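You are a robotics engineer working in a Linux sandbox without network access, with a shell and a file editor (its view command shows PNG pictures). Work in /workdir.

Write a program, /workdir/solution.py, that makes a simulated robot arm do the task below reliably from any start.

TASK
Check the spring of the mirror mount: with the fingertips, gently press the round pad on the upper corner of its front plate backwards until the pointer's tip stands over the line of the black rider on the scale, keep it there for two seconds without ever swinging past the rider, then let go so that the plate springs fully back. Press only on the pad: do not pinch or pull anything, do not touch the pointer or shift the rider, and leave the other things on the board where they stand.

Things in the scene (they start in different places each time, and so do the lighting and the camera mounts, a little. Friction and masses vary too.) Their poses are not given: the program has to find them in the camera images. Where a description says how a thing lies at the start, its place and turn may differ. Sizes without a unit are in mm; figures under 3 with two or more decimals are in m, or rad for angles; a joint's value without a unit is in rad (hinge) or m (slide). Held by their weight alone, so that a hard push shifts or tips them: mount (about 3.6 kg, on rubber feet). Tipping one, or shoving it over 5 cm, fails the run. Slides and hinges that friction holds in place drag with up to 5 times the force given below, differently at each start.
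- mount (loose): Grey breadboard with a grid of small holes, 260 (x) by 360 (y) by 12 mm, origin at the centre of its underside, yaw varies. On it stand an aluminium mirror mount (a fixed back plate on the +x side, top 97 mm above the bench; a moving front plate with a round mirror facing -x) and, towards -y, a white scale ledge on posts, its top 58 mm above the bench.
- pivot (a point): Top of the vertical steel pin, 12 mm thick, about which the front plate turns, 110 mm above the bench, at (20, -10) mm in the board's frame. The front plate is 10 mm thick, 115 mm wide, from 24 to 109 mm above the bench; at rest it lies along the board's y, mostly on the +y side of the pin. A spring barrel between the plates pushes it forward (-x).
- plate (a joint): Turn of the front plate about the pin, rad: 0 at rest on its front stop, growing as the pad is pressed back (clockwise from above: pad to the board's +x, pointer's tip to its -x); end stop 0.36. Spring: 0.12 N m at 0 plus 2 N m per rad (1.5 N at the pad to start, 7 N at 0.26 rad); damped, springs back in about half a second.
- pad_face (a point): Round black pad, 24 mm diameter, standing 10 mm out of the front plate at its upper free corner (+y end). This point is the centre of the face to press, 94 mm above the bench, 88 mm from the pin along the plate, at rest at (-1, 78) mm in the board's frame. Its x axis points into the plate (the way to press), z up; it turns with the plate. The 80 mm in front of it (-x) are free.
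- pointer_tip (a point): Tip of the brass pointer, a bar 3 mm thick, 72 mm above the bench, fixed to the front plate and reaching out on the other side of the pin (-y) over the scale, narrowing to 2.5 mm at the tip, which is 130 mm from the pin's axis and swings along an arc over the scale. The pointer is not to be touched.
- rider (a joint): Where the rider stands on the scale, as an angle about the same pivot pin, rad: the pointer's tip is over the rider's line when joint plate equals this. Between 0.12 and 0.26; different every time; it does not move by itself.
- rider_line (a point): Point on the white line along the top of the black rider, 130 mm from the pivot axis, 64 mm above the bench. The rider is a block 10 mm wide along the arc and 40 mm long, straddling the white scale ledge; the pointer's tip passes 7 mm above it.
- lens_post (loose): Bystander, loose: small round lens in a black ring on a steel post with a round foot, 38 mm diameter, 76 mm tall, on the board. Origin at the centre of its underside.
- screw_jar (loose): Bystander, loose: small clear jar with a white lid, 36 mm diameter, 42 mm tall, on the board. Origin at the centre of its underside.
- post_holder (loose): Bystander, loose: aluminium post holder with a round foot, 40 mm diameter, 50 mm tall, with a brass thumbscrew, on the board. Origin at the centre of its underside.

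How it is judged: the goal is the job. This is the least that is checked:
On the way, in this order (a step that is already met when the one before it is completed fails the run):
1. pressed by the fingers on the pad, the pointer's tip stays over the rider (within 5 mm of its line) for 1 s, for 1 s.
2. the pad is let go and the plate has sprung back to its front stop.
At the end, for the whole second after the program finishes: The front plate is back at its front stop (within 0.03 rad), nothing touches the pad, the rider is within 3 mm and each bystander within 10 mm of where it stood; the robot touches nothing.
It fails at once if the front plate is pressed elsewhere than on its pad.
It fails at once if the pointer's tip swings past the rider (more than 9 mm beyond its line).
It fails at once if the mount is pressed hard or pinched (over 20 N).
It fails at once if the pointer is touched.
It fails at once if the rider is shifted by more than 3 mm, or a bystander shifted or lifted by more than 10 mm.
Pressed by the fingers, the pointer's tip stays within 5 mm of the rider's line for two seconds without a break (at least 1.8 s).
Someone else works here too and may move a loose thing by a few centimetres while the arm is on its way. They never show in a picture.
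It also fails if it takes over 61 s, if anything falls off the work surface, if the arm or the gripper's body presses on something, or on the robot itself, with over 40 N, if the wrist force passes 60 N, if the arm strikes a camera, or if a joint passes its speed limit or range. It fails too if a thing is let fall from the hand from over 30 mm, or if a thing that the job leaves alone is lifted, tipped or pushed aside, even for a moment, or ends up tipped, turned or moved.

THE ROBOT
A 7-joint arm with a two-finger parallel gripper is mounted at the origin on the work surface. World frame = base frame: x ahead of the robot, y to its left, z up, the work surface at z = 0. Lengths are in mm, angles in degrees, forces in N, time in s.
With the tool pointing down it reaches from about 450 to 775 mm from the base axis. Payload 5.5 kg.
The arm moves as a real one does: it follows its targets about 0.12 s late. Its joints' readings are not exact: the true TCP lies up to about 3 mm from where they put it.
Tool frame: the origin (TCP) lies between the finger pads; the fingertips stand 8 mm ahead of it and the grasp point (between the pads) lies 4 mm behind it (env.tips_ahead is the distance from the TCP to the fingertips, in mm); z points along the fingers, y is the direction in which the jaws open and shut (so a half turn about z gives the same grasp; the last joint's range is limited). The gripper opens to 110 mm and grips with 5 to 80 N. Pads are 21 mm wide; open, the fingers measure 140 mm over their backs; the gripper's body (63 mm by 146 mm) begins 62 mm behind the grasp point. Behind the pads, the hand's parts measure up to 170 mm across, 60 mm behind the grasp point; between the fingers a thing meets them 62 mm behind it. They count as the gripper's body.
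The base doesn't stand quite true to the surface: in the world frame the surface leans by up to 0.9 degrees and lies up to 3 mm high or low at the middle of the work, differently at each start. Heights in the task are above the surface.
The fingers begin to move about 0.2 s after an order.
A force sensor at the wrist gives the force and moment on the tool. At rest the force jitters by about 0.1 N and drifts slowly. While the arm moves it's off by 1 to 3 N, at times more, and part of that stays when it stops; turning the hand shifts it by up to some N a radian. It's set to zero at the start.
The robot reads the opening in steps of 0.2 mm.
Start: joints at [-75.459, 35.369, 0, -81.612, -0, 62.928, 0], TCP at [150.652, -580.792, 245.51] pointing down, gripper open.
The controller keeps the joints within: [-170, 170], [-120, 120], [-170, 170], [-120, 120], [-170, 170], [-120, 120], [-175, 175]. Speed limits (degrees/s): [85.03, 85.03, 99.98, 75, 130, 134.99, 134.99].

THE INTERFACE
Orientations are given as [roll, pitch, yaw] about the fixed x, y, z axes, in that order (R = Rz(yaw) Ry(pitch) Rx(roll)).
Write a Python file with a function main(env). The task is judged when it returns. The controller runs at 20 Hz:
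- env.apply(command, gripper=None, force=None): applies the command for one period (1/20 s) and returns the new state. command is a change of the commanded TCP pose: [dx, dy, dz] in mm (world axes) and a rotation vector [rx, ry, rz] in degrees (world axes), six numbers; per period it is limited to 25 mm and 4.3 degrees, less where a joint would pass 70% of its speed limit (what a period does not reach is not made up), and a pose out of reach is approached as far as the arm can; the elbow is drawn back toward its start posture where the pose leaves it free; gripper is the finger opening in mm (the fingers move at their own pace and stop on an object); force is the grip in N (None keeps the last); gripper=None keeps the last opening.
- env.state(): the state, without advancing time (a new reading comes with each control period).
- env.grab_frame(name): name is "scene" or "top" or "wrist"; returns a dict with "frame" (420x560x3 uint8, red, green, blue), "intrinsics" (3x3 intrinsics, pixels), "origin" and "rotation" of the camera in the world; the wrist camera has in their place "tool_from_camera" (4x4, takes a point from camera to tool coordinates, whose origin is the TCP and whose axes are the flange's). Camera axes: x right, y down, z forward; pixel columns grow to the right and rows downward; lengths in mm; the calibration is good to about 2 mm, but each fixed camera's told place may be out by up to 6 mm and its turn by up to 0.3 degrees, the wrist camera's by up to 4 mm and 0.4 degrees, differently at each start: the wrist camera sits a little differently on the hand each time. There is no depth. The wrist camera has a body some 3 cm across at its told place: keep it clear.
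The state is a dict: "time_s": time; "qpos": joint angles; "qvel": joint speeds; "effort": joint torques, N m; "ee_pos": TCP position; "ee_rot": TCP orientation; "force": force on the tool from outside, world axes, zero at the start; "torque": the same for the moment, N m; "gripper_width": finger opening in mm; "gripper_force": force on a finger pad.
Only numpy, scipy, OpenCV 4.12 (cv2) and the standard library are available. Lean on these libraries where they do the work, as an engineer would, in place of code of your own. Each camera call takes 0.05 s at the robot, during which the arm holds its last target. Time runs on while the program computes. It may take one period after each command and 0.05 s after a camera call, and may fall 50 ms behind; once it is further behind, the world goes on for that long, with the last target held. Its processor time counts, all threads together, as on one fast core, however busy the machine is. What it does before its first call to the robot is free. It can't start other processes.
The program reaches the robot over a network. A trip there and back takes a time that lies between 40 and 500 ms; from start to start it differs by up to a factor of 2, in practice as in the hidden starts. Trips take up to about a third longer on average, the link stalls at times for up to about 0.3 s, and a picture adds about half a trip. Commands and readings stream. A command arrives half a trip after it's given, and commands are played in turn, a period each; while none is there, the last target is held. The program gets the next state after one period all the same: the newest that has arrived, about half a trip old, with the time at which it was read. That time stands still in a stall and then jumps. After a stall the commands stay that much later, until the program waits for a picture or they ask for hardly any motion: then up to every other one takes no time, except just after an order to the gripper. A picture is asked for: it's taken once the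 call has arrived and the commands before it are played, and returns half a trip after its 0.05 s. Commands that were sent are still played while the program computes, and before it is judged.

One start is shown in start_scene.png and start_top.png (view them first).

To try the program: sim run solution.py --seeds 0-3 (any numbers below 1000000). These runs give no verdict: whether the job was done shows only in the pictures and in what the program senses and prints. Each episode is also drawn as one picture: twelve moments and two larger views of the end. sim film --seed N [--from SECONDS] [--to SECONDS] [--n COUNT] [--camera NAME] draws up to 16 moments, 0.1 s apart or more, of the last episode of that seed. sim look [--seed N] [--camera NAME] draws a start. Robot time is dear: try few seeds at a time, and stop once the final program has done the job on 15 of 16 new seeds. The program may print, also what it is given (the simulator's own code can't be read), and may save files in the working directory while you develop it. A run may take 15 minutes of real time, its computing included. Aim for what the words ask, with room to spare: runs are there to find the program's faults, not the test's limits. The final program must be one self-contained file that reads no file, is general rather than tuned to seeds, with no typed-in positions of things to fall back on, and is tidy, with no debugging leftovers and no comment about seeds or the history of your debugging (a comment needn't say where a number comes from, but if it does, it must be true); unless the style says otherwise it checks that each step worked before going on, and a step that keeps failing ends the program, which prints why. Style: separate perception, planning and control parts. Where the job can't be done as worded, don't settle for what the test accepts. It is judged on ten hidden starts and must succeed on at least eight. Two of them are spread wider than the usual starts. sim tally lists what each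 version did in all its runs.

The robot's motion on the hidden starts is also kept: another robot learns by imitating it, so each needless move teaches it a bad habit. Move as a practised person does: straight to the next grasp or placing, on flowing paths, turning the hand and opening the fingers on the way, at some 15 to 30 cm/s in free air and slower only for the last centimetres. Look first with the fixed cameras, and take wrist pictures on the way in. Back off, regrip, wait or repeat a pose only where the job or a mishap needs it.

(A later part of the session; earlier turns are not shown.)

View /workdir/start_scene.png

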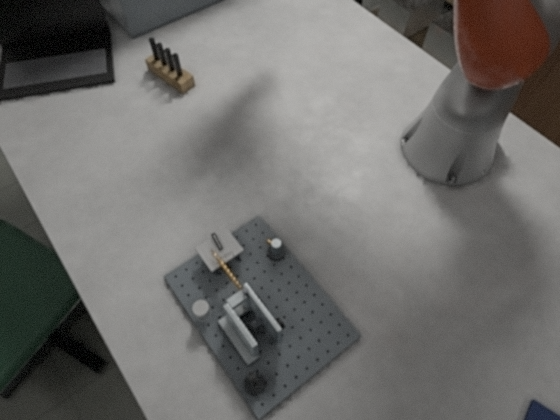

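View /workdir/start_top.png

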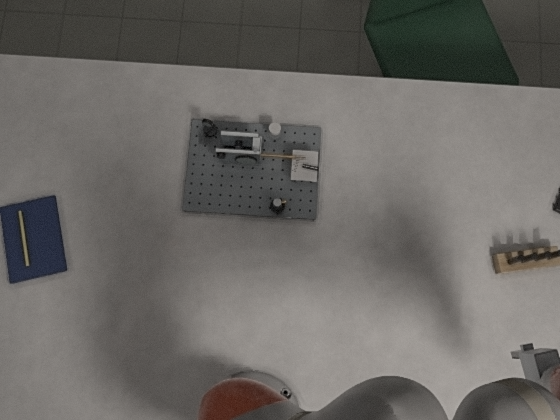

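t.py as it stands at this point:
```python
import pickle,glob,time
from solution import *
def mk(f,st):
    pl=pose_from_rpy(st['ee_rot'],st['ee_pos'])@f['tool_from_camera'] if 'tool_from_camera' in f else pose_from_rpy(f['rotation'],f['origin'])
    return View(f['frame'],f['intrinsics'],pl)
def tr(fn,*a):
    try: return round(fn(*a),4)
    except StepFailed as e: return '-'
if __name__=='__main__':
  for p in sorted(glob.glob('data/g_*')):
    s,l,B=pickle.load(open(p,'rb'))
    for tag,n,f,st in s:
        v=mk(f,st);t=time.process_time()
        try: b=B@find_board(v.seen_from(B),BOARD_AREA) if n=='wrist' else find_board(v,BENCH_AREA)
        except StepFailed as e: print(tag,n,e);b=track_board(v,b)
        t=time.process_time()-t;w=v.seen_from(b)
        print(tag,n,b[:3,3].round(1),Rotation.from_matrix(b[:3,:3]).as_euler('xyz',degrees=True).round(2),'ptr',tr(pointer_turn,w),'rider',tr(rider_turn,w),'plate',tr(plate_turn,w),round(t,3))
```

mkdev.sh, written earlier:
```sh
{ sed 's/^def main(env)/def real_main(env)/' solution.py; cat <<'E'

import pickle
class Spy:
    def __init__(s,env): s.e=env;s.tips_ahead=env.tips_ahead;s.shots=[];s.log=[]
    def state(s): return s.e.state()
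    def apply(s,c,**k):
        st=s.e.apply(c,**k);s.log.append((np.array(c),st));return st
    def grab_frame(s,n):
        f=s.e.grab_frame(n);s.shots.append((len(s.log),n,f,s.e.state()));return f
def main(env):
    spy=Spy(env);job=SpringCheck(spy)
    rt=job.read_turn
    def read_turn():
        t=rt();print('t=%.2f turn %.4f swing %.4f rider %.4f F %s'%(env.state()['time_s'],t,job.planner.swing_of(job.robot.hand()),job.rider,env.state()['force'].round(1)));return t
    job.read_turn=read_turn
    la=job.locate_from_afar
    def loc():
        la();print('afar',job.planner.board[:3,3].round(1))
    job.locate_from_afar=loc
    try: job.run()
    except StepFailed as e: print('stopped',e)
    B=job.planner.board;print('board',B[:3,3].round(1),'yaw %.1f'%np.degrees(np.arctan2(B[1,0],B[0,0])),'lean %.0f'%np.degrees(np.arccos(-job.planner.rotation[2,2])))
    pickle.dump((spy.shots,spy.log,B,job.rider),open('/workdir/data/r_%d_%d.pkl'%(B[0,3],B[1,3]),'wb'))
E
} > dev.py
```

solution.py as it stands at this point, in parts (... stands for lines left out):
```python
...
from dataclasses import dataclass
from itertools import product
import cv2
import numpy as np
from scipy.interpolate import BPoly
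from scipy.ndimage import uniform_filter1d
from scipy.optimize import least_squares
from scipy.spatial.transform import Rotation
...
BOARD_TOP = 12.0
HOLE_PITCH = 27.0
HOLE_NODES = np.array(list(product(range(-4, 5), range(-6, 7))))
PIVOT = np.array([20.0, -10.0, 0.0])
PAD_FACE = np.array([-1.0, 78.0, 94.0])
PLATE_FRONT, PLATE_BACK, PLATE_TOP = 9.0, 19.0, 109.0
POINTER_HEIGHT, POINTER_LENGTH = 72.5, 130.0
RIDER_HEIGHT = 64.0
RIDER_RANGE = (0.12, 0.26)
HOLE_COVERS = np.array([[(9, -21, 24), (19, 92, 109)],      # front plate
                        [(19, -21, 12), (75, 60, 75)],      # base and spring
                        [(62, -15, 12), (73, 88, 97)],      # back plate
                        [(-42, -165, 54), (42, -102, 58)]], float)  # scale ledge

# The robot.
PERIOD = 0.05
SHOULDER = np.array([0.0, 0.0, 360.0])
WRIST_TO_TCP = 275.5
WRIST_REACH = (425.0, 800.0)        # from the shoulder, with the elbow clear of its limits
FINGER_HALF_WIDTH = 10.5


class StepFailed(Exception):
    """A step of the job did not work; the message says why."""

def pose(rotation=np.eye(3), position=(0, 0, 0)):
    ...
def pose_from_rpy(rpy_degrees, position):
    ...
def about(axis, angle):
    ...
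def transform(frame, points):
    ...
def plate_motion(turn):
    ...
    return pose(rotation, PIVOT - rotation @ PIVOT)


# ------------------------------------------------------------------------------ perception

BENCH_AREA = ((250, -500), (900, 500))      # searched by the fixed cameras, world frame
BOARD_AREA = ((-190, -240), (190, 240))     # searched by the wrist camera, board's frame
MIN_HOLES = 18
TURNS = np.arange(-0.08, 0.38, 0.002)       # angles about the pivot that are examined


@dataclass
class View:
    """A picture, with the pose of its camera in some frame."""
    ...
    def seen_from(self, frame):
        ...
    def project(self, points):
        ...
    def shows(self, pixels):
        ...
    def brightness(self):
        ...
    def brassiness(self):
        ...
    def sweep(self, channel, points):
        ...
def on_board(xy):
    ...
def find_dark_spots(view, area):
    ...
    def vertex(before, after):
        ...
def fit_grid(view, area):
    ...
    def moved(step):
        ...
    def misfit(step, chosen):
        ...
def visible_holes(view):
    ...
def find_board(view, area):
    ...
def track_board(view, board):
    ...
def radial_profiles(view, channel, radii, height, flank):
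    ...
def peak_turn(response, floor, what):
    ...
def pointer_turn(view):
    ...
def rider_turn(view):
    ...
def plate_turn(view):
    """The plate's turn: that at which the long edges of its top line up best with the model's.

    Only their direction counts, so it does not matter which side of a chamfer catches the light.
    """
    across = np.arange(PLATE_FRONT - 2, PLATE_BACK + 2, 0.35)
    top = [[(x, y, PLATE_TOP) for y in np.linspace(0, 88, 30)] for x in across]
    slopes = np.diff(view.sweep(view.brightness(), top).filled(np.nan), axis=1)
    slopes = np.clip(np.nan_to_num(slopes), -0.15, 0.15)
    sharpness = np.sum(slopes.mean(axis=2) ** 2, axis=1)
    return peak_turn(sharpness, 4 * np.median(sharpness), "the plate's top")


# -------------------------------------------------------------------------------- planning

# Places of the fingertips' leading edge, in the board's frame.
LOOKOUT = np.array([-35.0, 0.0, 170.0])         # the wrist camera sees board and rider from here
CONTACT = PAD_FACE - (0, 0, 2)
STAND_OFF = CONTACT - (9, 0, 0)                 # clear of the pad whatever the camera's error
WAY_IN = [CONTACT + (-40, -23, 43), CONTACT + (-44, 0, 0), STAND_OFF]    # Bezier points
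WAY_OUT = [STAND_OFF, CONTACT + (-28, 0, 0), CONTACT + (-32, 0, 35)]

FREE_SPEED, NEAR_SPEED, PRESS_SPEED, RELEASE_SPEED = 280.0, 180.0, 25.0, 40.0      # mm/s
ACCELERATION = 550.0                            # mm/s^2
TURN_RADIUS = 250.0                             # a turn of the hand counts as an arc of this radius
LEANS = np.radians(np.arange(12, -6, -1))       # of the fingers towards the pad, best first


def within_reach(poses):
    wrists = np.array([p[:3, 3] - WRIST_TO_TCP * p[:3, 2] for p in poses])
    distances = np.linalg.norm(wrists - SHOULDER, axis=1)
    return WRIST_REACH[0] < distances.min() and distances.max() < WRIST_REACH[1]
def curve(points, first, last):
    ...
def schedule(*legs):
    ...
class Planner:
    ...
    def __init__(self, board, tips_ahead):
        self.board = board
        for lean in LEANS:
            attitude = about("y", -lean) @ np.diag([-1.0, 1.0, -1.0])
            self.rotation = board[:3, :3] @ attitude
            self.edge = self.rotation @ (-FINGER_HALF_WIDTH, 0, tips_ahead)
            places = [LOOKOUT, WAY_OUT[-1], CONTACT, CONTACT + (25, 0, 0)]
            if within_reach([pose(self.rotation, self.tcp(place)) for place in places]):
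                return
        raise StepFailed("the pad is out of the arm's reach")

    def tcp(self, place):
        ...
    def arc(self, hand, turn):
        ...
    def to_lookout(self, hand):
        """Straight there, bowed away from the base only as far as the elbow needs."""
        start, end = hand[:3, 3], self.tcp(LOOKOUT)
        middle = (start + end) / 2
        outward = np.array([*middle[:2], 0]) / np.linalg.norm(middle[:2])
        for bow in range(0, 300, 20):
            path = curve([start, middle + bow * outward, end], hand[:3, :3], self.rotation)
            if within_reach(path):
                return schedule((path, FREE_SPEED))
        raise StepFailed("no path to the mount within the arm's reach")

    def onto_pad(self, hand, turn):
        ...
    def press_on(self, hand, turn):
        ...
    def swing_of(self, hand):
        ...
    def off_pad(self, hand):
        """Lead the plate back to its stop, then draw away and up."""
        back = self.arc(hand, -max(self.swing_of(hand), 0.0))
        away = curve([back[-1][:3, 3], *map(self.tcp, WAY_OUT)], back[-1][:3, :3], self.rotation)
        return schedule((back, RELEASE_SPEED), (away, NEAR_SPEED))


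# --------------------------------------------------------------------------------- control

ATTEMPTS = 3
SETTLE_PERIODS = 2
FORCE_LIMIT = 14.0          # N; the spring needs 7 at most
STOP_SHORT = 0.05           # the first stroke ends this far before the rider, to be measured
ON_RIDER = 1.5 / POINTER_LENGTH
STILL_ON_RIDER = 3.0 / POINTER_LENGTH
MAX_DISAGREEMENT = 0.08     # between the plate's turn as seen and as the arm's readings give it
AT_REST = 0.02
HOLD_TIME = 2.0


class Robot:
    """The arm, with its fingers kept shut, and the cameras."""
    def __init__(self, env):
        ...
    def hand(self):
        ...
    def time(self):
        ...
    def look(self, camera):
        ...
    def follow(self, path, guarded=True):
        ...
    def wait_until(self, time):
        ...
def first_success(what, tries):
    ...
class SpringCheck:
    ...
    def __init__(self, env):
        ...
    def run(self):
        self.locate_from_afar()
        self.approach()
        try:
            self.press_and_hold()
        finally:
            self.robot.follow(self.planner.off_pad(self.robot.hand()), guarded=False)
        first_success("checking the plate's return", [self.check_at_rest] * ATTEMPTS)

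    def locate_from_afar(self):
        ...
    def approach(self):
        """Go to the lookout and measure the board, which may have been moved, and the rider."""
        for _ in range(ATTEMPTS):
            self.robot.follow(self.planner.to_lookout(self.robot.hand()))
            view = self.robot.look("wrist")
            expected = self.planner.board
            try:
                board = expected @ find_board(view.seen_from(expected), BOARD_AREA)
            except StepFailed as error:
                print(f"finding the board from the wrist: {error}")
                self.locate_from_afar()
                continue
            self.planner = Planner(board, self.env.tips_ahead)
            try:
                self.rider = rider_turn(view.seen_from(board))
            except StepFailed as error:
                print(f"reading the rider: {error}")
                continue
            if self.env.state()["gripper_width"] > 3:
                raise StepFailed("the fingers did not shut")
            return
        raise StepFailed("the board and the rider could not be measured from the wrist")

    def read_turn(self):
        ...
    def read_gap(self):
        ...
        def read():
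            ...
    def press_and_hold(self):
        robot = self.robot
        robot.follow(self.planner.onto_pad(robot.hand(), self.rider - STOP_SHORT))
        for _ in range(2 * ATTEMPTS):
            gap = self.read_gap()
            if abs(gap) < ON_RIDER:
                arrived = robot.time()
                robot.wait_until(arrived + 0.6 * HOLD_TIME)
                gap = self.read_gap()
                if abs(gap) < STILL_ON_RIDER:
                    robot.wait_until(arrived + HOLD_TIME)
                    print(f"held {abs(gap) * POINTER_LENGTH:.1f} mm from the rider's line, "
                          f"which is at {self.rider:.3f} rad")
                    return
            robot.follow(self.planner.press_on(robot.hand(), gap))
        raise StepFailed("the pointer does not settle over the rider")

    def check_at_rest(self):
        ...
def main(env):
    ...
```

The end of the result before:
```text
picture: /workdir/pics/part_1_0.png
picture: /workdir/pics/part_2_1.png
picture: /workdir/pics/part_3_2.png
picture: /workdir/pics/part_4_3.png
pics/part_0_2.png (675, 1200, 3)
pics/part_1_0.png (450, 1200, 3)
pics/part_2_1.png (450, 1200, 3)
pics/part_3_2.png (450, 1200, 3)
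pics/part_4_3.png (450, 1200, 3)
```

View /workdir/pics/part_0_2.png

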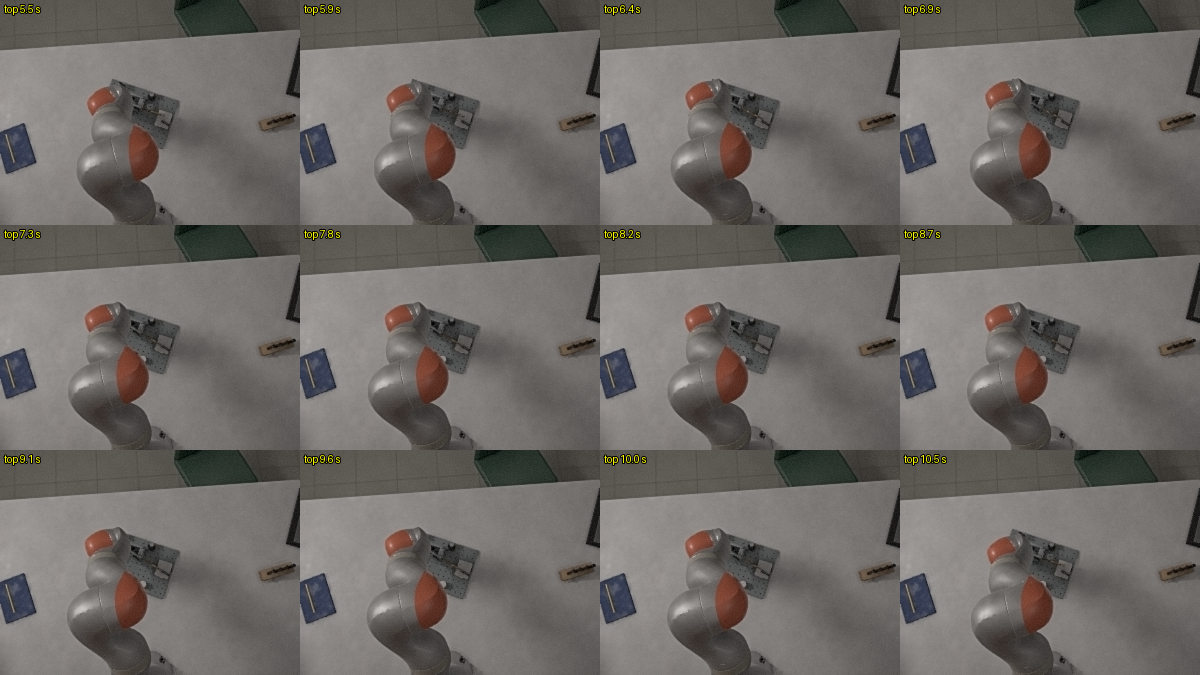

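```bash
cd /workdir; cat > crop.py <<'E'
import cv2,sys,numpy as np
out=[]
for f in sys.argv[1:]:
    im=cv2.imread(f)[:450,:600];g=im.astype('f4')
    br=cv2.GaussianBlur((g[...,2]-g[...,0])*(abs(g[...,2]+g[...,0]-2*g[...,1])<20),(0,0),2)[100:330,200:430]
    y,x=np.unravel_index(br.argmax(),br.shape);y+=100;x+=200
    out.append(cv2.resize(im[y-30:y+35,x-35:x+50],None,fx=6,fy=6,interpolation=cv2.INTER_CUBIC))
while len(out)%4: out.append(out[0]*0)
cv2.imwrite('z.png',np.vstack([np.hstack(out[i:i+4]) for i in range(0,len(out),4)]))
E
python3 crop.py pics/part_[1-4]_*.png
cat > t2.py <<'E'
from t import *
import solution as S,sys
rng=np.random.default_rng(0)
pk=S.peak_turn;last={}
def spy(r,fl,w): last[w]=np.nanmax(r)/fl; return pk(r,fl,w)
S.peak_turn=spy
for p in sorted(glob.glob('data/r_*')):
    s,l,B,r=pickle.load(open(p,'rb'));o=[]
    for i,n,f,st in s[2:]:
        if n!='wrist':continue
        v=mk(f,st);g,nodes=fit_grid(v.seen_from(B),BOARD_AREA);t=tr(plate_turn,v.seen_from(B@g));o.append((len(nodes),t,round(float(last["the plate's top"]),1),round(float(np.linalg.norm(g[:2,3])),1)))
    print(p,o)
    v=mk(*s[1][2:]);res={'ok':0,'fail':0,'WRONG':0,'norider':0}
    rider_turn(v.seen_from(B));pointer_turn(v.seen_from(B));print('   margins',last["the rider's line"].round(1),last['the pointer'].round(1),len(fit_grid(v.seen_from(B),BOARD_AREA)[1]))
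    for k in range(int(sys.argv[1])):
        d=rng.uniform(-80,80,2).astype(int)   # crop = board partly out of view
        im=v.image;K=v.intrinsics.copy()
        x0,y0=max(d[0],0),max(d[1],0);im=im[y0:420+min(d[1],0),x0:560+min(d[0],0)];K[:2,2]-=(x0,y0)
        w=View(im,K,v.camera);E=B@pose(about('z',rng.uniform(-.2,.2)),[*rng.uniform(-50,50,2),rng.uniform(-6,6)])@pose(about('xy',rng.uniform(-.02,.02,2)))
        try: b=E@find_board(w.seen_from(E),BOARD_AREA)
        except StepFailed as e: res['fail']+=1;continue
        bad=np.linalg.norm(b[:3,3]-B[:3,3])>2
        rr=tr(rider_turn,w.seen_from(b))
        if rr=='-': res['norider']+=1;res['nr_bad']=res.get('nr_bad',0)+int(bad)
        else: res['WRONG' if bad or abs(rr-r)>.006 else 'ok']+=1
    print('  ',res)
E
python3 t2.py 60
```

View /workdir/z.png

```text
data/r_493_-48.pkl [(37, 0.1272, 3.4, 0.8), (34, 0.1983, 4.2, 0.9), (35, 0.1985, 4.1, 0.8), (56, -0.0026, 3.6, 0.9)]
   margins 4.6 6.6 62
   {'ok': 48, 'fail': 0, 'WRONG': 0, 'norider': 12, 'nr_bad': 0}
data/r_499_-6.pkl [(30, 0.0894, 3.2, 0.7), (32, 0.152, 2.8, 0.8), (30, 0.1528, 3.3, 0.8), (47, -0.001, 2.5, 0.7)]
   margins 3.1 6.3 59
   {'ok': 43, 'fail': 0, 'WRONG': 0, 'norider': 17, 'nr_bad': 0}
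data/r_548_11.pkl [(34, 0.1429, 1.5, 1.6), (35, 0.2131, 1.2, 1.8), (35, 0.2128, 1.2, 1.8), (52, -0.0022, 4.9, 1.3)]
   margins 4.6 7.3 76
   {'ok': 46, 'fail': 0, 'WRONG': 0, 'norider': 14, 'nr_bad': 0}
data/r_625_-47.pkl [(30, 0.1562, 3.3, 1.1), (33, 0.195, 3.1, 1.0), (33, 0.1951, 3.4, 1.0), (49, 0.0022, 2.9, 1.0)]
   margins 4.2 6.6 58
   {'ok': 54, 'fail': 0, 'WRONG': 0, 'norider': 6, 'nr_bad': 0}
/workdir/t2.py:5: RuntimeWarning: All-NaN slice encountered
  def spy(r,fl,w): last[w]=np.nanmax(r)/fl; return pk(r,fl,w)
```

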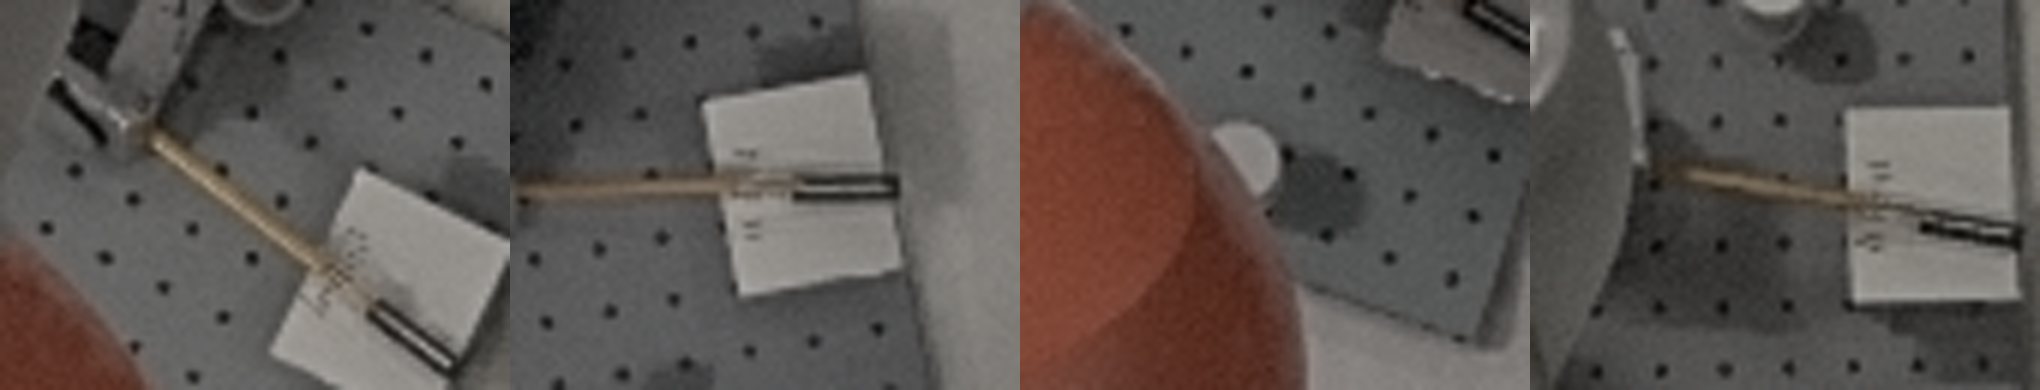

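```bash
cd /workdir; cat > a.py <<'E'
from t import *
import solution as S
out=[];pl=[]
for p,g in (('493_-48','1_0'),('499_-6','2_1'),('548_11','3_2'),('625_-47','4_3')):
    s,l,B,r=pickle.load(open(f'data/r_{p}.pkl','rb'));v=mk(*s[0][2:]);v=v.seen_from(find_board(v,BENCH_AREA))
    im=cv2.resize(cv2.imread(f'pics/part_{g}.png')[:450,:600],(560,420),interpolation=cv2.INTER_CUBIC)
    X,Y=np.meshgrid(np.arange(30,-30,-.25),np.arange(-20,-180,-.33),indexing='ij');col=[]
    for z in (73,64):
        px=v.project(transform(plate_motion(r),np.stack([X+20,Y,X*0+z],-1))).astype('f4');o=cv2.remap(im,px,None,cv2.INTER_CUBIC);o[120,::8]=(0,255,0);col.append(o)
    pk=S.peak_turn;rec=[];S.peak_turn=lambda a,*b:rec.append(a);w=mk(*s[3][2:]);plate_turn(w.seen_from(track_board(w,B)));S.peak_turn=pk
    c=np.full((240,o.shape[1],3),255,'u1');cv2.polylines(c,[np.int32(np.c_[np.arange(len(TURNS))*2,235-230*rec[0]/rec[0].max()])],False,0)
    out.append(np.vstack(col+[c]))
cv2.imwrite('z.png',np.hstack(out))
E
python3 a.py
```

View /workdir/z.png

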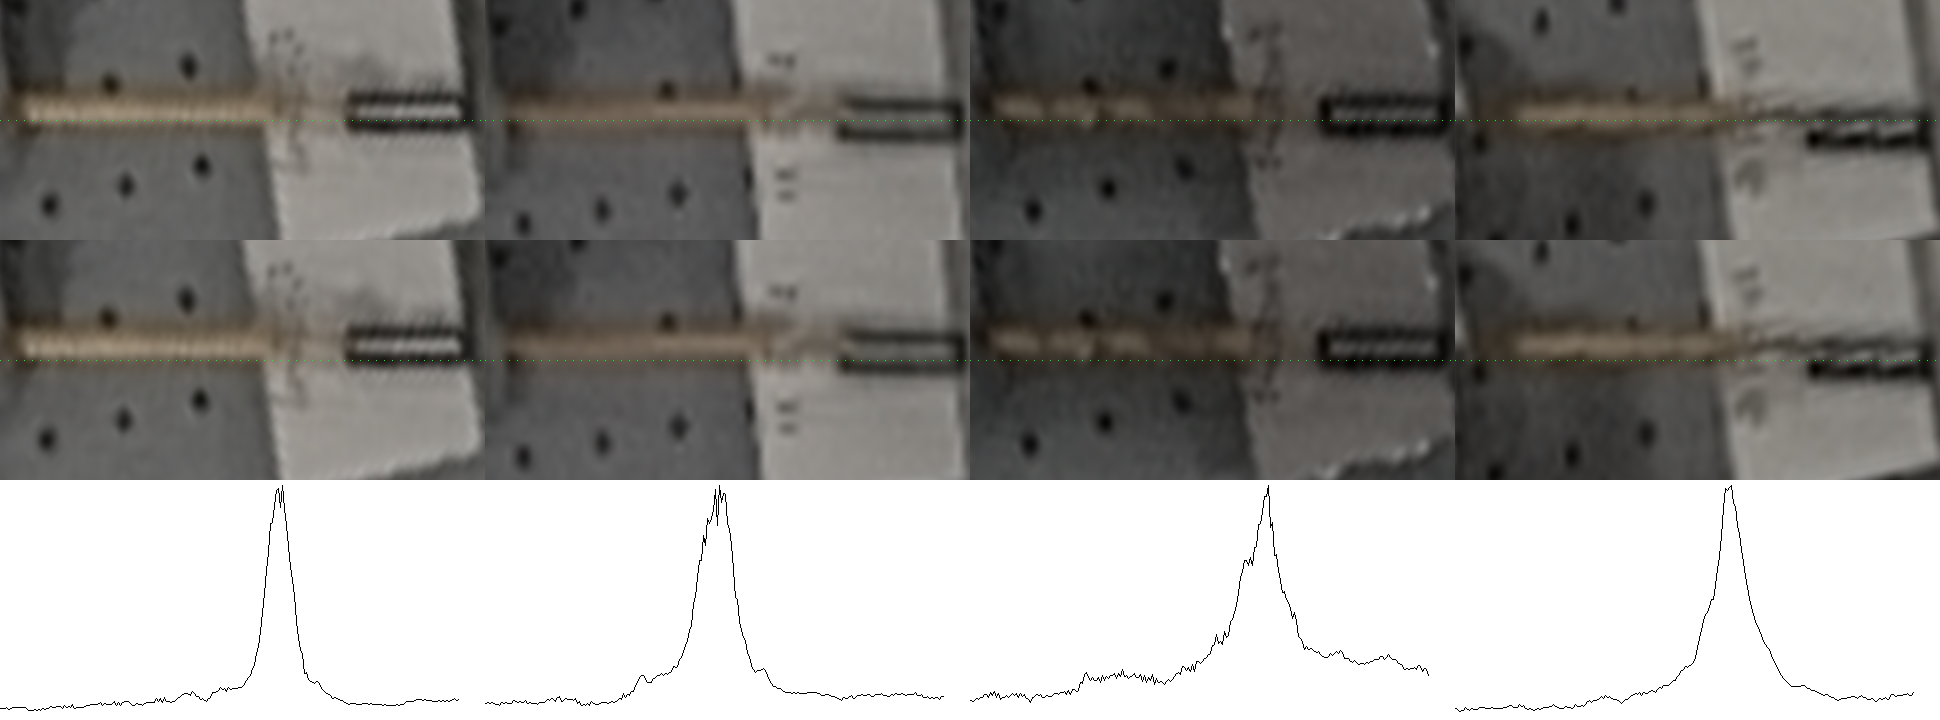

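```bash
cd /workdir; python3 - <<'E'
s=open('solution.py').read()
def rep(a,b):
    global s
    assert s.count(a)==1,a
    s=s.replace(a,b)
rep('''    slopes = np.clip(np.nan_to_num(slopes), -0.15, 0.15)
    sharpness = np.sum(slopes.mean(axis=2) ** 2, axis=1)
    return peak_turn(sharpness, 4 * np.median(sharpness), "the plate's top")''','''    edges = np.clip(np.nan_to_num(slopes), -0.15, 0.15).mean(axis=2)
    sharpness = np.sum((edges - uniform_filter1d(edges, 9, axis=1)) ** 2, axis=1)
    return peak_turn(uniform_filter1d(sharpness, 3), 3 * np.median(sharpness), "the plate's top")''')
rep('MIN_HOLES = 18','MIN_HOLES = 14')
rep('[-35.0, 0.0, 170.0]) ','[-30.0, -15.0, 175.0]) ')
rep('''WAY_OUT = [STAND_OFF, CONTACT + (-28, 0, 0), CONTACT + (-32, 0, 35)]''','''WAY_OUT = np.array([(0, 0, 0), (-9, 0, 0), (-28, 0, 0), (-32, 0, 35)])   # ditto, from the contact''')
rep('places = [LOOKOUT, WAY_OUT[-1], CONTACT, CONTACT + (25, 0, 0)]','places = [LOOKOUT, CONTACT + WAY_OUT[-1], CONTACT, CONTACT + (25, 0, 0)]')
rep('''        away = curve([back[-1][:3, 3], *map(self.tcp, WAY_OUT)], back[-1][:3, :3], self.rotation)
''','''        rotation, position = back[-1][:3, :3], back[-1][:3, 3]
        away = curve(position + WAY_OUT @ self.board[:3, :3].T, rotation, rotation)
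''')
rep('''        self.approach()
        try:
            self.press_and_hold()
        finally:
            self.robot.follow(self.planner.off_pad(self.robot.hand()), guarded=False)
        first_success("checking the plate's return", [self.check_at_rest] * ATTEMPTS)
''','''        first_success("pressing the pad", [self.press_and_release] * 2)
        first_success("checking the plate's return", [self.check_at_rest] * ATTEMPTS)

    def press_and_release(self):
        self.approach()
        try:
            self.press_and_hold()
        finally:
            self.robot.follow(self.planner.off_pad(self.robot.hand()), guarded=False)
''')
open('solution.py','w').write(s)
E
python3 t2.py 0; python3 t.py | grep wrist; sh mkdev.sh; sim run dev.py --seeds 4-9
```

```text
data/r_493_-48.pkl [(37, 0.1284, 8.1, 0.8), (34, 0.1993, 9.3, 0.9), (35, 0.1992, 10.9, 0.8), (56, -0.0048, 4.7, 0.9)]
   margins 4.6 6.6 62
   {'ok': 0, 'fail': 0, 'WRONG': 0, 'norider': 0}
data/r_499_-6.pkl [(30, 0.0907, 6.5, 0.7), (32, 0.1533, 7.3, 0.8), (30, 0.1537, 7.4, 0.8), (47, -0.0011, 3.7, 0.7)]
   margins 3.1 6.3 59
   {'ok': 0, 'fail': 0, 'WRONG': 0, 'norider': 0}
data/r_548_11.pkl [(34, 0.1435, 3.3, 1.6), (35, 0.2133, 2.8, 1.8), (35, 0.2119, 2.4, 1.8), (52, -0.0027, 7.7, 1.3)]
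   margins 4.6 7.3 76
   {'ok': 0, 'fail': 0, 'WRONG': 0, 'norider': 0}
data/r_625_-47.pkl [(30, 0.1564, 6.3, 1.1), (33, 0.1948, 7.1, 1.0), (33, 0.1951, 7.6, 1.0), (49, 0.0027, 5.0, 1.0)]
   margins 4.2 6.6 58
   {'ok': 0, 'fail': 0, 'WRONG': 0, 'norider': 0}
survey wrist [499.4  -6.4   2.2] [0.14 0.4  7.6 ] ptr -0.0016 rider 0.1545 plate -0.0051 0.044
gate wrist the pointer cannot be made out
gate wrist [498.5  -6.2   1.6] [0.29 0.53 7.59] ptr - rider - plate -0.0033 0.074
survey wrist [494.1 -48.3   5.4] [ 9.000e-01  1.000e-02 -2.804e+01] ptr -0.0005 rider 0.197 plate 0.0011 0.045
gate wrist the pointer cannot be made out
gate wrist [492.9 -48.    4.2] [  0.98   0.15 -28.06] ptr - rider - plate 0.0012 0.085
survey wrist [5.489e+02 1.120e+01 5.000e-01] [  0.68  -0.1  -24.04] ptr 0.0017 rider 0.2169 plate -0.0035 0.052
gate wrist the pointer cannot be made out
gate wrist [5.472e+02 1.210e+01 1.000e-01] [  0.78  -0.04 -24.09] ptr - rider - plate -0.0059 0.078
survey wrist [626.  -46.8   3. ] [ 0.43 -0.98  2.11] ptr 0.0 rider 0.1949 plate -0.0008 0.048
gate wrist [624.9 -46.9   2.1] [ 0.51 -1.02  2.1 ] ptr -0.0029 rider - plate 0.004 0.046
seed 4: ran (12.85 s, 0.06 s of it while the program computed)
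  peaks (forces smoothed over 0.04 s; joint_speed as a share of its limit): {'wrist_N': 7.93, 'joint_speed': 0.42}
  printed:
    afar [609.8 -30.1   0. ]
    t=6.92 turn 0.2232 swing 0.1963 rider 0.2512 F [-4.7  3.1  2.4]
    t=7.71 turn 0.2510 swing 0.2240 rider 0.2512 F [-5.5  3.4  2.8]
    t=9.20 turn 0.2514 swing 0.2240 rider 0.2512 F [-5.4  3.5  2.6]
    held 0.0 mm from the rider's line, which is at 0.251 rad
    t=11.48 turn -0.0019 swing -0.3036 rider 0.2512 F [ 1.5 -0.4 -0. ]
    the plate has sprung back to its front stop
    board [617.5 -29.2   1.2] yaw -24.3 lean 12
seed 5: ran (11.72 s)
  peaks (forces smoothed over 0.04 s; joint_speed as a share of its limit): {'wrist_N': 7.71, 'joint_speed': 0.45}
  printed:
    afar [546.1 140.8   0. ]
    t=6.79 turn 0.1917 swing 0.1356 rider 0.1900 F [-7.   3.5  0.3]
    t=8.28 turn 0.1908 swing 0.1355 rider 0.1900 F [-7.1  3.5  0.5]
    held 0.1 mm from the rider's line, which is at 0.190 rad
    t=10.38 turn -0.0084 swing -0.3044 rider 0.1900 F [-1.4 -1.2 -0.5]
    the plate has sprung back to its front stop
    board [551.2 139.6   2. ] yaw -13.0 lean 12
seed 6: ran (12.4 s, 0.05 s of it while the program computed)
  peaks (forces smoothed over 0.04 s; joint_speed as a share of its limit): {'wrist_N': 9.2, 'joint_speed': 0.34}
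  printed:
    afar [ 597.1 -129.3    0. ]
    t=6.39 turn 0.1988 swing 0.1929 rider 0.2467 F [-9.3  0.2  3.8]
    t=7.21 turn 0.2469 swing 0.2401 rider 0.2467 F [-10.5   0.4   4.5]
    t=8.74 turn 0.2474 swing 0.2402 rider 0.2467 F [-10.3   0.8   4.5]
    held 0.1 mm from the rider's line, which is at 0.247 rad
    t=11.03 turn -0.0062 swing -0.3046 rider 0.2467 F [-3.2 -1.1 -0.1]
    the plate has sprung back to its front stop
    board [ 600.7 -129.2    6.3] yaw 14.5 lean 12
seed 7: ran (12.34 s, 0.25 s of it while the program computed)
  peaks (forces smoothed over 0.04 s; joint_speed as a share of its limit): {'wrist_N': 6.85, 'joint_speed': 0.42}
  printed:
    afar [609.1 -37.6   0. ]
    t=6.49 turn 0.1589 swing 0.1536 rider 0.2065 F [-5.9  3.4  2.7]
    t=7.33 turn 0.2047 swing 0.2007 rider 0.2065 F [-6.4  3.3  3.2]
    t=8.84 turn 0.2056 swing 0.2007 rider 0.2065 F [-6.6  3.5  3.2]
    held 0.1 mm from the rider's line, which is at 0.207 rad
    t=10.97 turn -0.0022 swing -0.3048 rider 0.2065 F [-1.5  0.9 -0.1]
    the plate has sprung back to its front stop
    board [611.3 -35.7   4.7] yaw -16.0 lean 12
seed 8: ran (11.34 s)
  peaks (forces smoothed over 0.04 s; joint_speed as a share of its limit): {'wrist_N': 6.32, 'joint_speed': 0.41}
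  printed:
    afar [444.3 -96.3   0. ]
    t=5.78 turn 0.0868 swing 0.0739 rider 0.1265 F [0.4 4.5 0.9]
    t=6.52 turn 0.1237 swing 0.1128 rider 0.1265 F [-0.3  4.7  1.5]
    t=8.02 turn 0.1246 swing 0.1129 rider 0.1265 F [-0.3  4.8  1.3]
    held 0.2 mm from the rider's line, which is at 0.126 rad
    t=9.97 turn 0.0035 swing -0.3050 rider 0.1265 F [ 2.5 -0.3 -0.1]
    the plate has sprung back to its front stop
    board [445.5 -93.3   2.2] yaw -28.4 lean 1
seed 9: ran (12.42 s, 0.26 s of it while the program computed)
  peaks (forces smoothed over 0.04 s; joint_speed as a share of its limit): {'wrist_N': 7.48, 'joint_speed': 0.43}
  printed:
    afar [568.1  41.2   0. ]
    t=6.64 turn 0.1948 swing 0.1749 rider 0.2297 F [-6.1  4.9  0.6]
    t=7.38 turn 0.2302 swing 0.2090 rider 0.2297 F [-6.6  4.8  0.4]
    t=8.90 turn 0.2306 swing 0.2091 rider 0.2297 F [-6.7  4.9  0.4]
    held 0.1 mm from the rider's line, which is at 0.230 rad
    t=11.07 turn -0.0059 swing -0.3034 rider 0.2297 F [-0.9  1.6 -0. ]
    the plate has sprung back to its front stop
    board [563.6  37.5   1.2] yaw -10.8 lean 12
seed 4 drawn, picture: /workdir/pics/film_15_4.png
seed 5 drawn, picture: /workdir/pics/film_15_5.png
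seed 6 drawn, picture: /workdir/pics/film_15_6.png
seed 7 drawn, picture: /workdir/pics/film_15_7.png
seed 8 drawn, picture: /workdir/pics/film_15_8.png
seed 9 drawn, picture: /workdir/pics/film_15_9.png
6 run
```

```bash
cd /workdir; cat > a.py <<'E'
from t import *
import sys,os
out=[];w=[]
for p in sorted(glob.glob('data/r_*'),key=os.path.getmtime)[-int(sys.argv[1]):]:
    s,l,B,r=pickle.load(open(p,'rb'));v=mk(*s[0][2:]);v=v.seen_from(find_board(v,BENCH_AREA))
    X,Y=np.meshgrid(np.arange(160,-160,-1.6),np.arange(200,-200,-1.),indexing='ij');col=[]
    for u in (v,mk(*s[1][2:]).seen_from(B),mk(*s[-2][2:]).seen_from(B)):
        col.append(cv2.remap(u.image[...,::-1].copy(),u.project(np.stack([X,Y,X*0+12],-1)).astype('f4'),None,cv2.INTER_LINEAR))
    col.append(cv2.resize(s[-2][2]['frame'][200:340,120:320,::-1],(400,280)));cv2.putText(col[0],p,(5,15),0,.5,(0,255,0))
    out.append(np.vstack(col))
while len(out)%5: out.append(out[0]*0)
cv2.imwrite('z.png',np.vstack([np.hstack(out[i:i+5]) for i in range(0,len(out),5)]))
E
python3 a.py 10; python3 t2.py 0 2>&1 | grep -v ok
```

View /workdir/z.png

```text
data/r_445_-93.pkl [(34, 0.0868, 15.8, 1.6), (33, 0.1237, 17.8, 1.5), (33, 0.1246, 15.3, 1.5), (51, 0.0035, 5.4, 1.6)]
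   margins 3.1 6.6 60
data/r_493_-48.pkl [(37, 0.1284, 8.1, 0.8), (34, 0.1993, 9.3, 0.9), (35, 0.1992, 10.9, 0.8), (56, -0.0048, 4.7, 0.9)]
   margins 4.6 6.6 62
data/r_499_-6.pkl [(30, 0.0907, 6.5, 0.7), (32, 0.1533, 7.3, 0.8), (30, 0.1537, 7.4, 0.8), (47, -0.0011, 3.7, 0.7)]
   margins 3.1 6.3 59
data/r_548_11.pkl [(34, 0.1435, 3.3, 1.6), (35, 0.2133, 2.8, 1.8), (35, 0.2119, 2.4, 1.8), (52, -0.0027, 7.7, 1.3)]
   margins 4.6 7.3 76
data/r_551_139.pkl [(29, 0.1917, 4.2, 1.7), (30, 0.1908, 4.4, 1.6), (44, -0.0084, 3.3, 1.5)]
   margins 4.1 7.2 56
data/r_563_37.pkl [(33, 0.1948, 7.4, 2.0), (35, 0.2302, 8.6, 2.1), (35, 0.2306, 7.5, 2.0), (53, -0.0059, 3.4, 1.6)]
   margins 3.0 6.0 69
data/r_600_-129.pkl [(37, 0.1988, 11.1, 1.2), (37, 0.2469, 10.5, 1.3), (38, 0.2474, 10.6, 1.2), (53, -0.0062, 7.6, 0.8)]
   margins 3.9 6.7 64
data/r_611_-35.pkl [(31, 0.1589, 7.4, 0.6), (34, 0.2047, 7.4, 0.6), (33, 0.2056, 7.6, 0.6), (48, -0.0022, 4.5, 0.7)]
   margins 4.5 6.7 69
data/r_617_-29.pkl [(34, 0.2232, 7.1, 0.9), (33, 0.251, 6.1, 0.9), (34, 0.2514, 6.4, 0.8), (51, -0.0019, 6.5, 0.8)]
   margins 3.7 6.6 62
data/r_625_-47.pkl [(30, 0.1564, 6.3, 1.1), (33, 0.1948, 7.1, 1.0), (33, 0.1951, 7.6, 1.0), (49, 0.0027, 5.0, 1.0)]
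   margins 4.2 6.6 58
```

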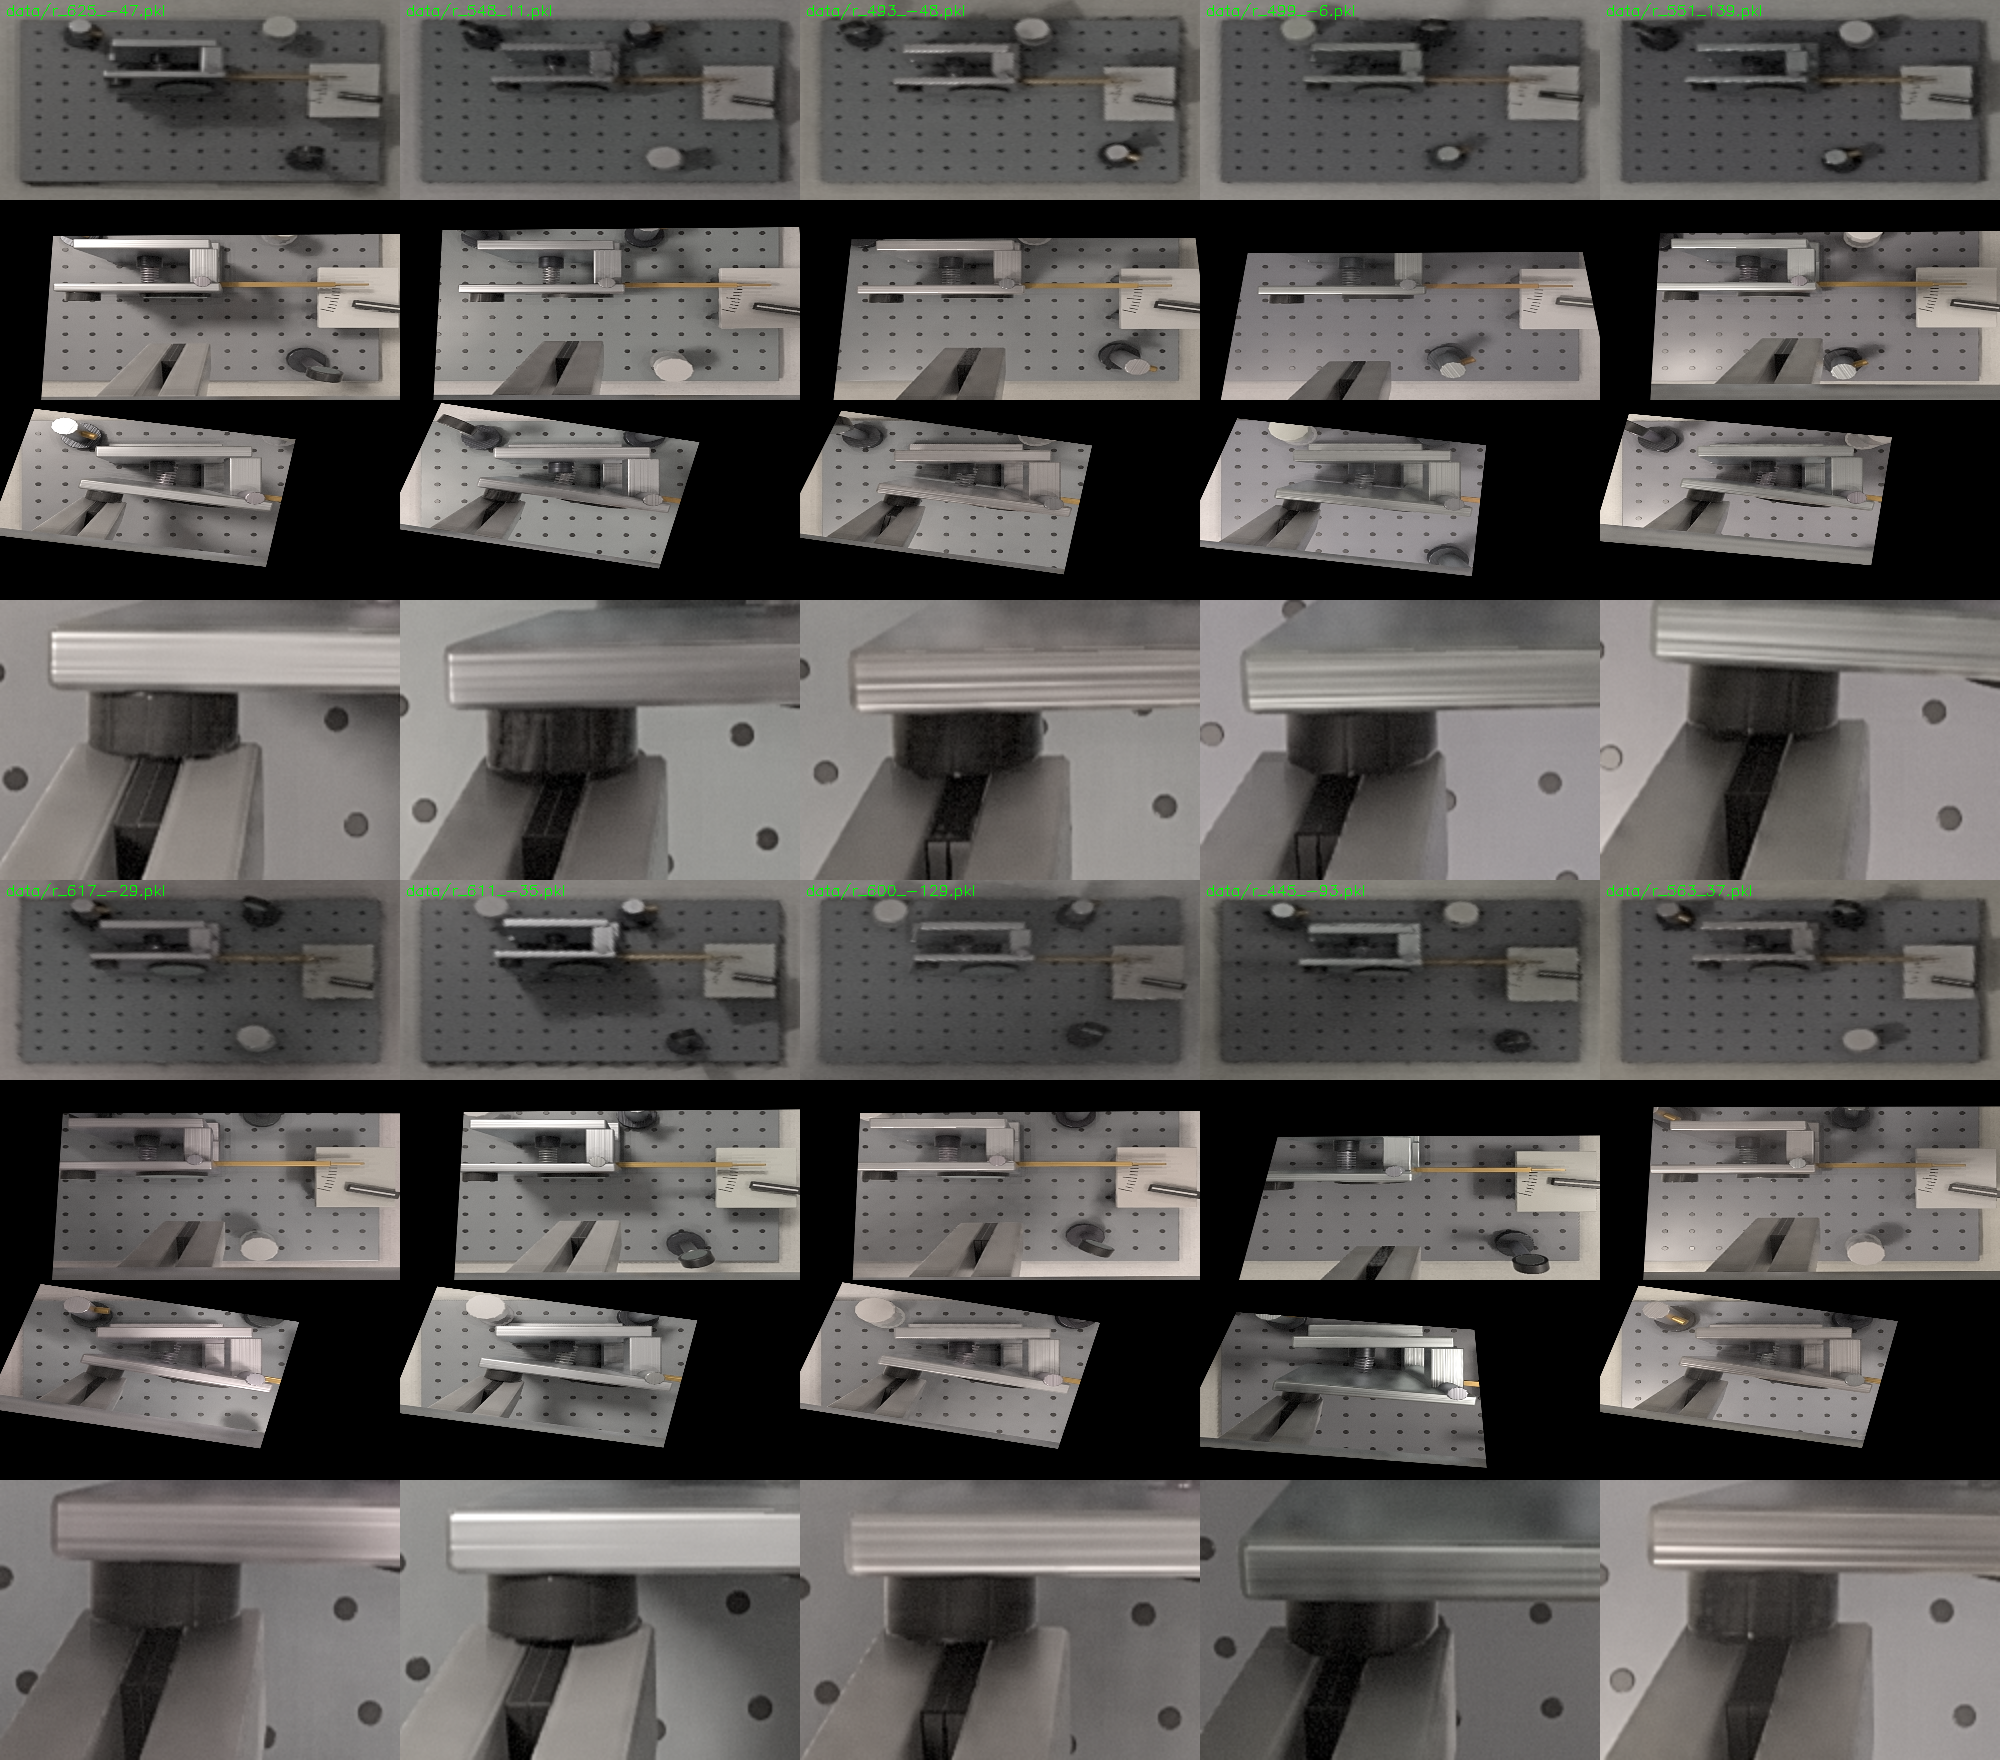

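```bash
cd /workdir; python3 - <<'E'
s=open('solution.py').read()
def rep(a,b):
    global s
    assert s.count(a)==1,a
    s=s.replace(a,b)
a=s.index("# Places of the fingertips'");b=s.index('FREE_SPEED, NEAR')
s=s[:a]+'''# The lookout: with the fingers pointing at this place from this far, the wrist camera sees
# the board, the pointer and the rider.
LOOKOUT_AIM, LOOKOUT_RANGE = np.array([-8.0, -15.0, 72.0]), 105.0

# Places of the fingertips' leading edge, in the board's frame.
CONTACT = PAD_FACE - (0, 0, 2)
STAND_OFF = CONTACT - (9, 0, 0)                 # clear of the pad whatever the camera's error
WAY_IN = [CONTACT + (-40, -23, 43), CONTACT + (-44, 0, 0), STAND_OFF]       # Bezier points
WAY_OUT = np.array([(0, 0, 0), (-9, 0, 0), (-28, 0, 0), (-32, 0, 35)])      # the same, as offsets

'''+s[b:]
rep('np.arange(12, -6, -1))       #','np.arange(12, -9, -1))       #')
rep('''            places = [LOOKOUT, CONTACT''','''            self.lookout = LOOKOUT_AIM - LOOKOUT_RANGE * attitude[:, 2]
            places = [self.lookout, CONTACT''')
rep('self.tcp(LOOKOUT)','self.tcp(self.lookout)')
rep('STOP_SHORT = 0.05  ','STOP_SHORT = 0.075 ')
rep('MAX_DISAGREEMENT = 0.08','MAX_DISAGREEMENT = 0.11')
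rep('(425.0, 800.0)','(422.0, 800.0)')
rep('''                raise StepFailed("the fingers did not shut")
''','''                raise StepFailed("the fingers did not shut")
            offset = np.linalg.norm(board[:2, 3] - expected[:2, 3])
            print(f"the mount is {offset:.0f} mm from where it was expected, "
                  f"the rider at {self.rider:.3f} rad")
''')
rep('''                    print(f"held {abs(gap) * POINTER_LENGTH:.1f} mm from the rider's line, "
                          f"which is at {self.rider:.3f} rad")
''','''                    print(f"held the pointer {abs(gap) * POINTER_LENGTH:.1f} mm from the line")
''')
rep('''            gap = self.read_gap()
            if abs(gap) < ON_RIDER:''','''            gap = self.read_gap()
            if abs(gap) < ON_RIDER:''')
open('solution.py','w').write(s)
E
sh mkdev.sh
sed 's/la();print(.afar./la();job.planner=Planner(job.planner.board@pose(about("z",.12),(30,38,0)),8);print("afar"/' dev.py > f1.py
sed 's/la();print(.afar./la();job.planner=Planner(job.planner.board@pose(about("z",-.12),(-30,-35,0)),8);print("afar"/; s/np.arange(12, -9, -1)/np.arange(-8,-9,-1)/' dev.py > f2.py
python3 - <<'E'
s=open('/workdir/dev.py').read()
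s=s.replace("    try: job.run()","""    ap=job.approach;n=[0]
    def app():
        ap();n[0]+=1
        if n[0]==1: job.planner=Planner(job.planner.board@pose(position=(-35,0,0)),8)
    job.approach=app
    try: job.run()""")
open('/workdir/f3.py','w').write(s)
E
sim run f1.py --seeds 5; sim run f2.py --seeds 8; sim run f3.py --seeds 2
```

```text
seed 5: ran (12.48 s, 0.06 s of it while the program computed)
  peaks (forces smoothed over 0.04 s; joint_speed as a share of its limit): {'wrist_N': 7.55, 'joint_speed': 0.43}
  printed:
    afar [583.6 171.4   0. ]
    the mount is 45 mm from where it was expected, the rider at 0.189 rad
    t=6.74 turn 0.1583 swing 0.1105 rider 0.1894 F [-6.5  3.9  0.1]
    t=7.50 turn 0.1908 swing 0.1410 rider 0.1894 F [-7.1  3.4  0.2]
    t=9.05 turn 0.1913 swing 0.1410 rider 0.1894 F [-7.1  3.5 -0. ]
    held the pointer 0.3 mm from the line
    t=11.14 turn -0.0084 swing -0.3042 rider 0.1894 F [-1.5 -1.2 -0.4]
    the plate has sprung back to its front stop
    board [551.2 140.5   1.8] yaw -12.9 lean 12
seed 5 drawn, picture: /workdir/pics/film_16_5.png
1 run
seed 8: ran (11.52 s, 0.23 s of it while the program computed)
  peaks (forces smoothed over 0.04 s; joint_speed as a share of its limit): {'wrist_N': 6.92, 'joint_speed': 0.42}
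  printed:
    afar [ 401.4 -113.2    0. ]
    the mount is 48 mm from where it was expected, the rider at 0.128 rad
    t=5.87 turn 0.0847 swing 0.0500 rider 0.1280 F [0.8 5.8 0.1]
    t=6.66 turn 0.1275 swing 0.0925 rider 0.1280 F [-0.1  5.4  0.2]
    t=8.16 turn 0.1280 swing 0.0925 rider 0.1280 F [ 0.5  5.4 -0.1]
    held the pointer 0.0 mm from the line
    t=10.11 turn 0.0033 swing -0.3049 rider 0.1280 F [ 2.5 -0.1 -0.4]
    the plate has sprung back to its front stop
    board [445.6 -94.1   2. ] yaw -28.3 lean 8
seed 8 drawn, picture: /workdir/pics/film_17_8.png
1 run
seed 2: ran (18.56 s, 0.1 s of it while the program computed)
  peaks (forces smoothed over 0.04 s; joint_speed as a share of its limit): {'wrist_N': 6.79, 'joint_speed': 0.45}
  printed:
    afar [556.3  12.4   0. ]
    the mount is 8 mm from where it was expected, the rider at 0.214 rad
    reading the plate's turn: the board is not where it was
    reading the plate's turn: the board is not where it was
    reading the plate's turn: the board is not where it was
    pressing the pad: reading the plate's turn keeps failing
    the mount is 35 mm from where it was expected, the rider at 0.214 rad
    t=12.32 turn 0.1187 swing 0.1357 rider 0.2141 F [-3.1  4.   0.5]
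    t=13.32 turn 0.2103 swing 0.2297 rider 0.2141 F [-4.   5.9  0.3]
    t=14.77 turn 0.2098 swing 0.2299 rider 0.2141 F [-3.9  5.7  0.3]
    held the pointer 0.6 mm from the line
    t=17.16 turn -0.0043 swing -0.3046 rider 0.2141 F [-0.1  0.7  0.1]
    the plate has sprung back to its front stop
    board [548.2  10.6   0.6] yaw -24.1 lean 12
seed 2 drawn, picture: /workdir/pics/film_18_2.png
1 run
```

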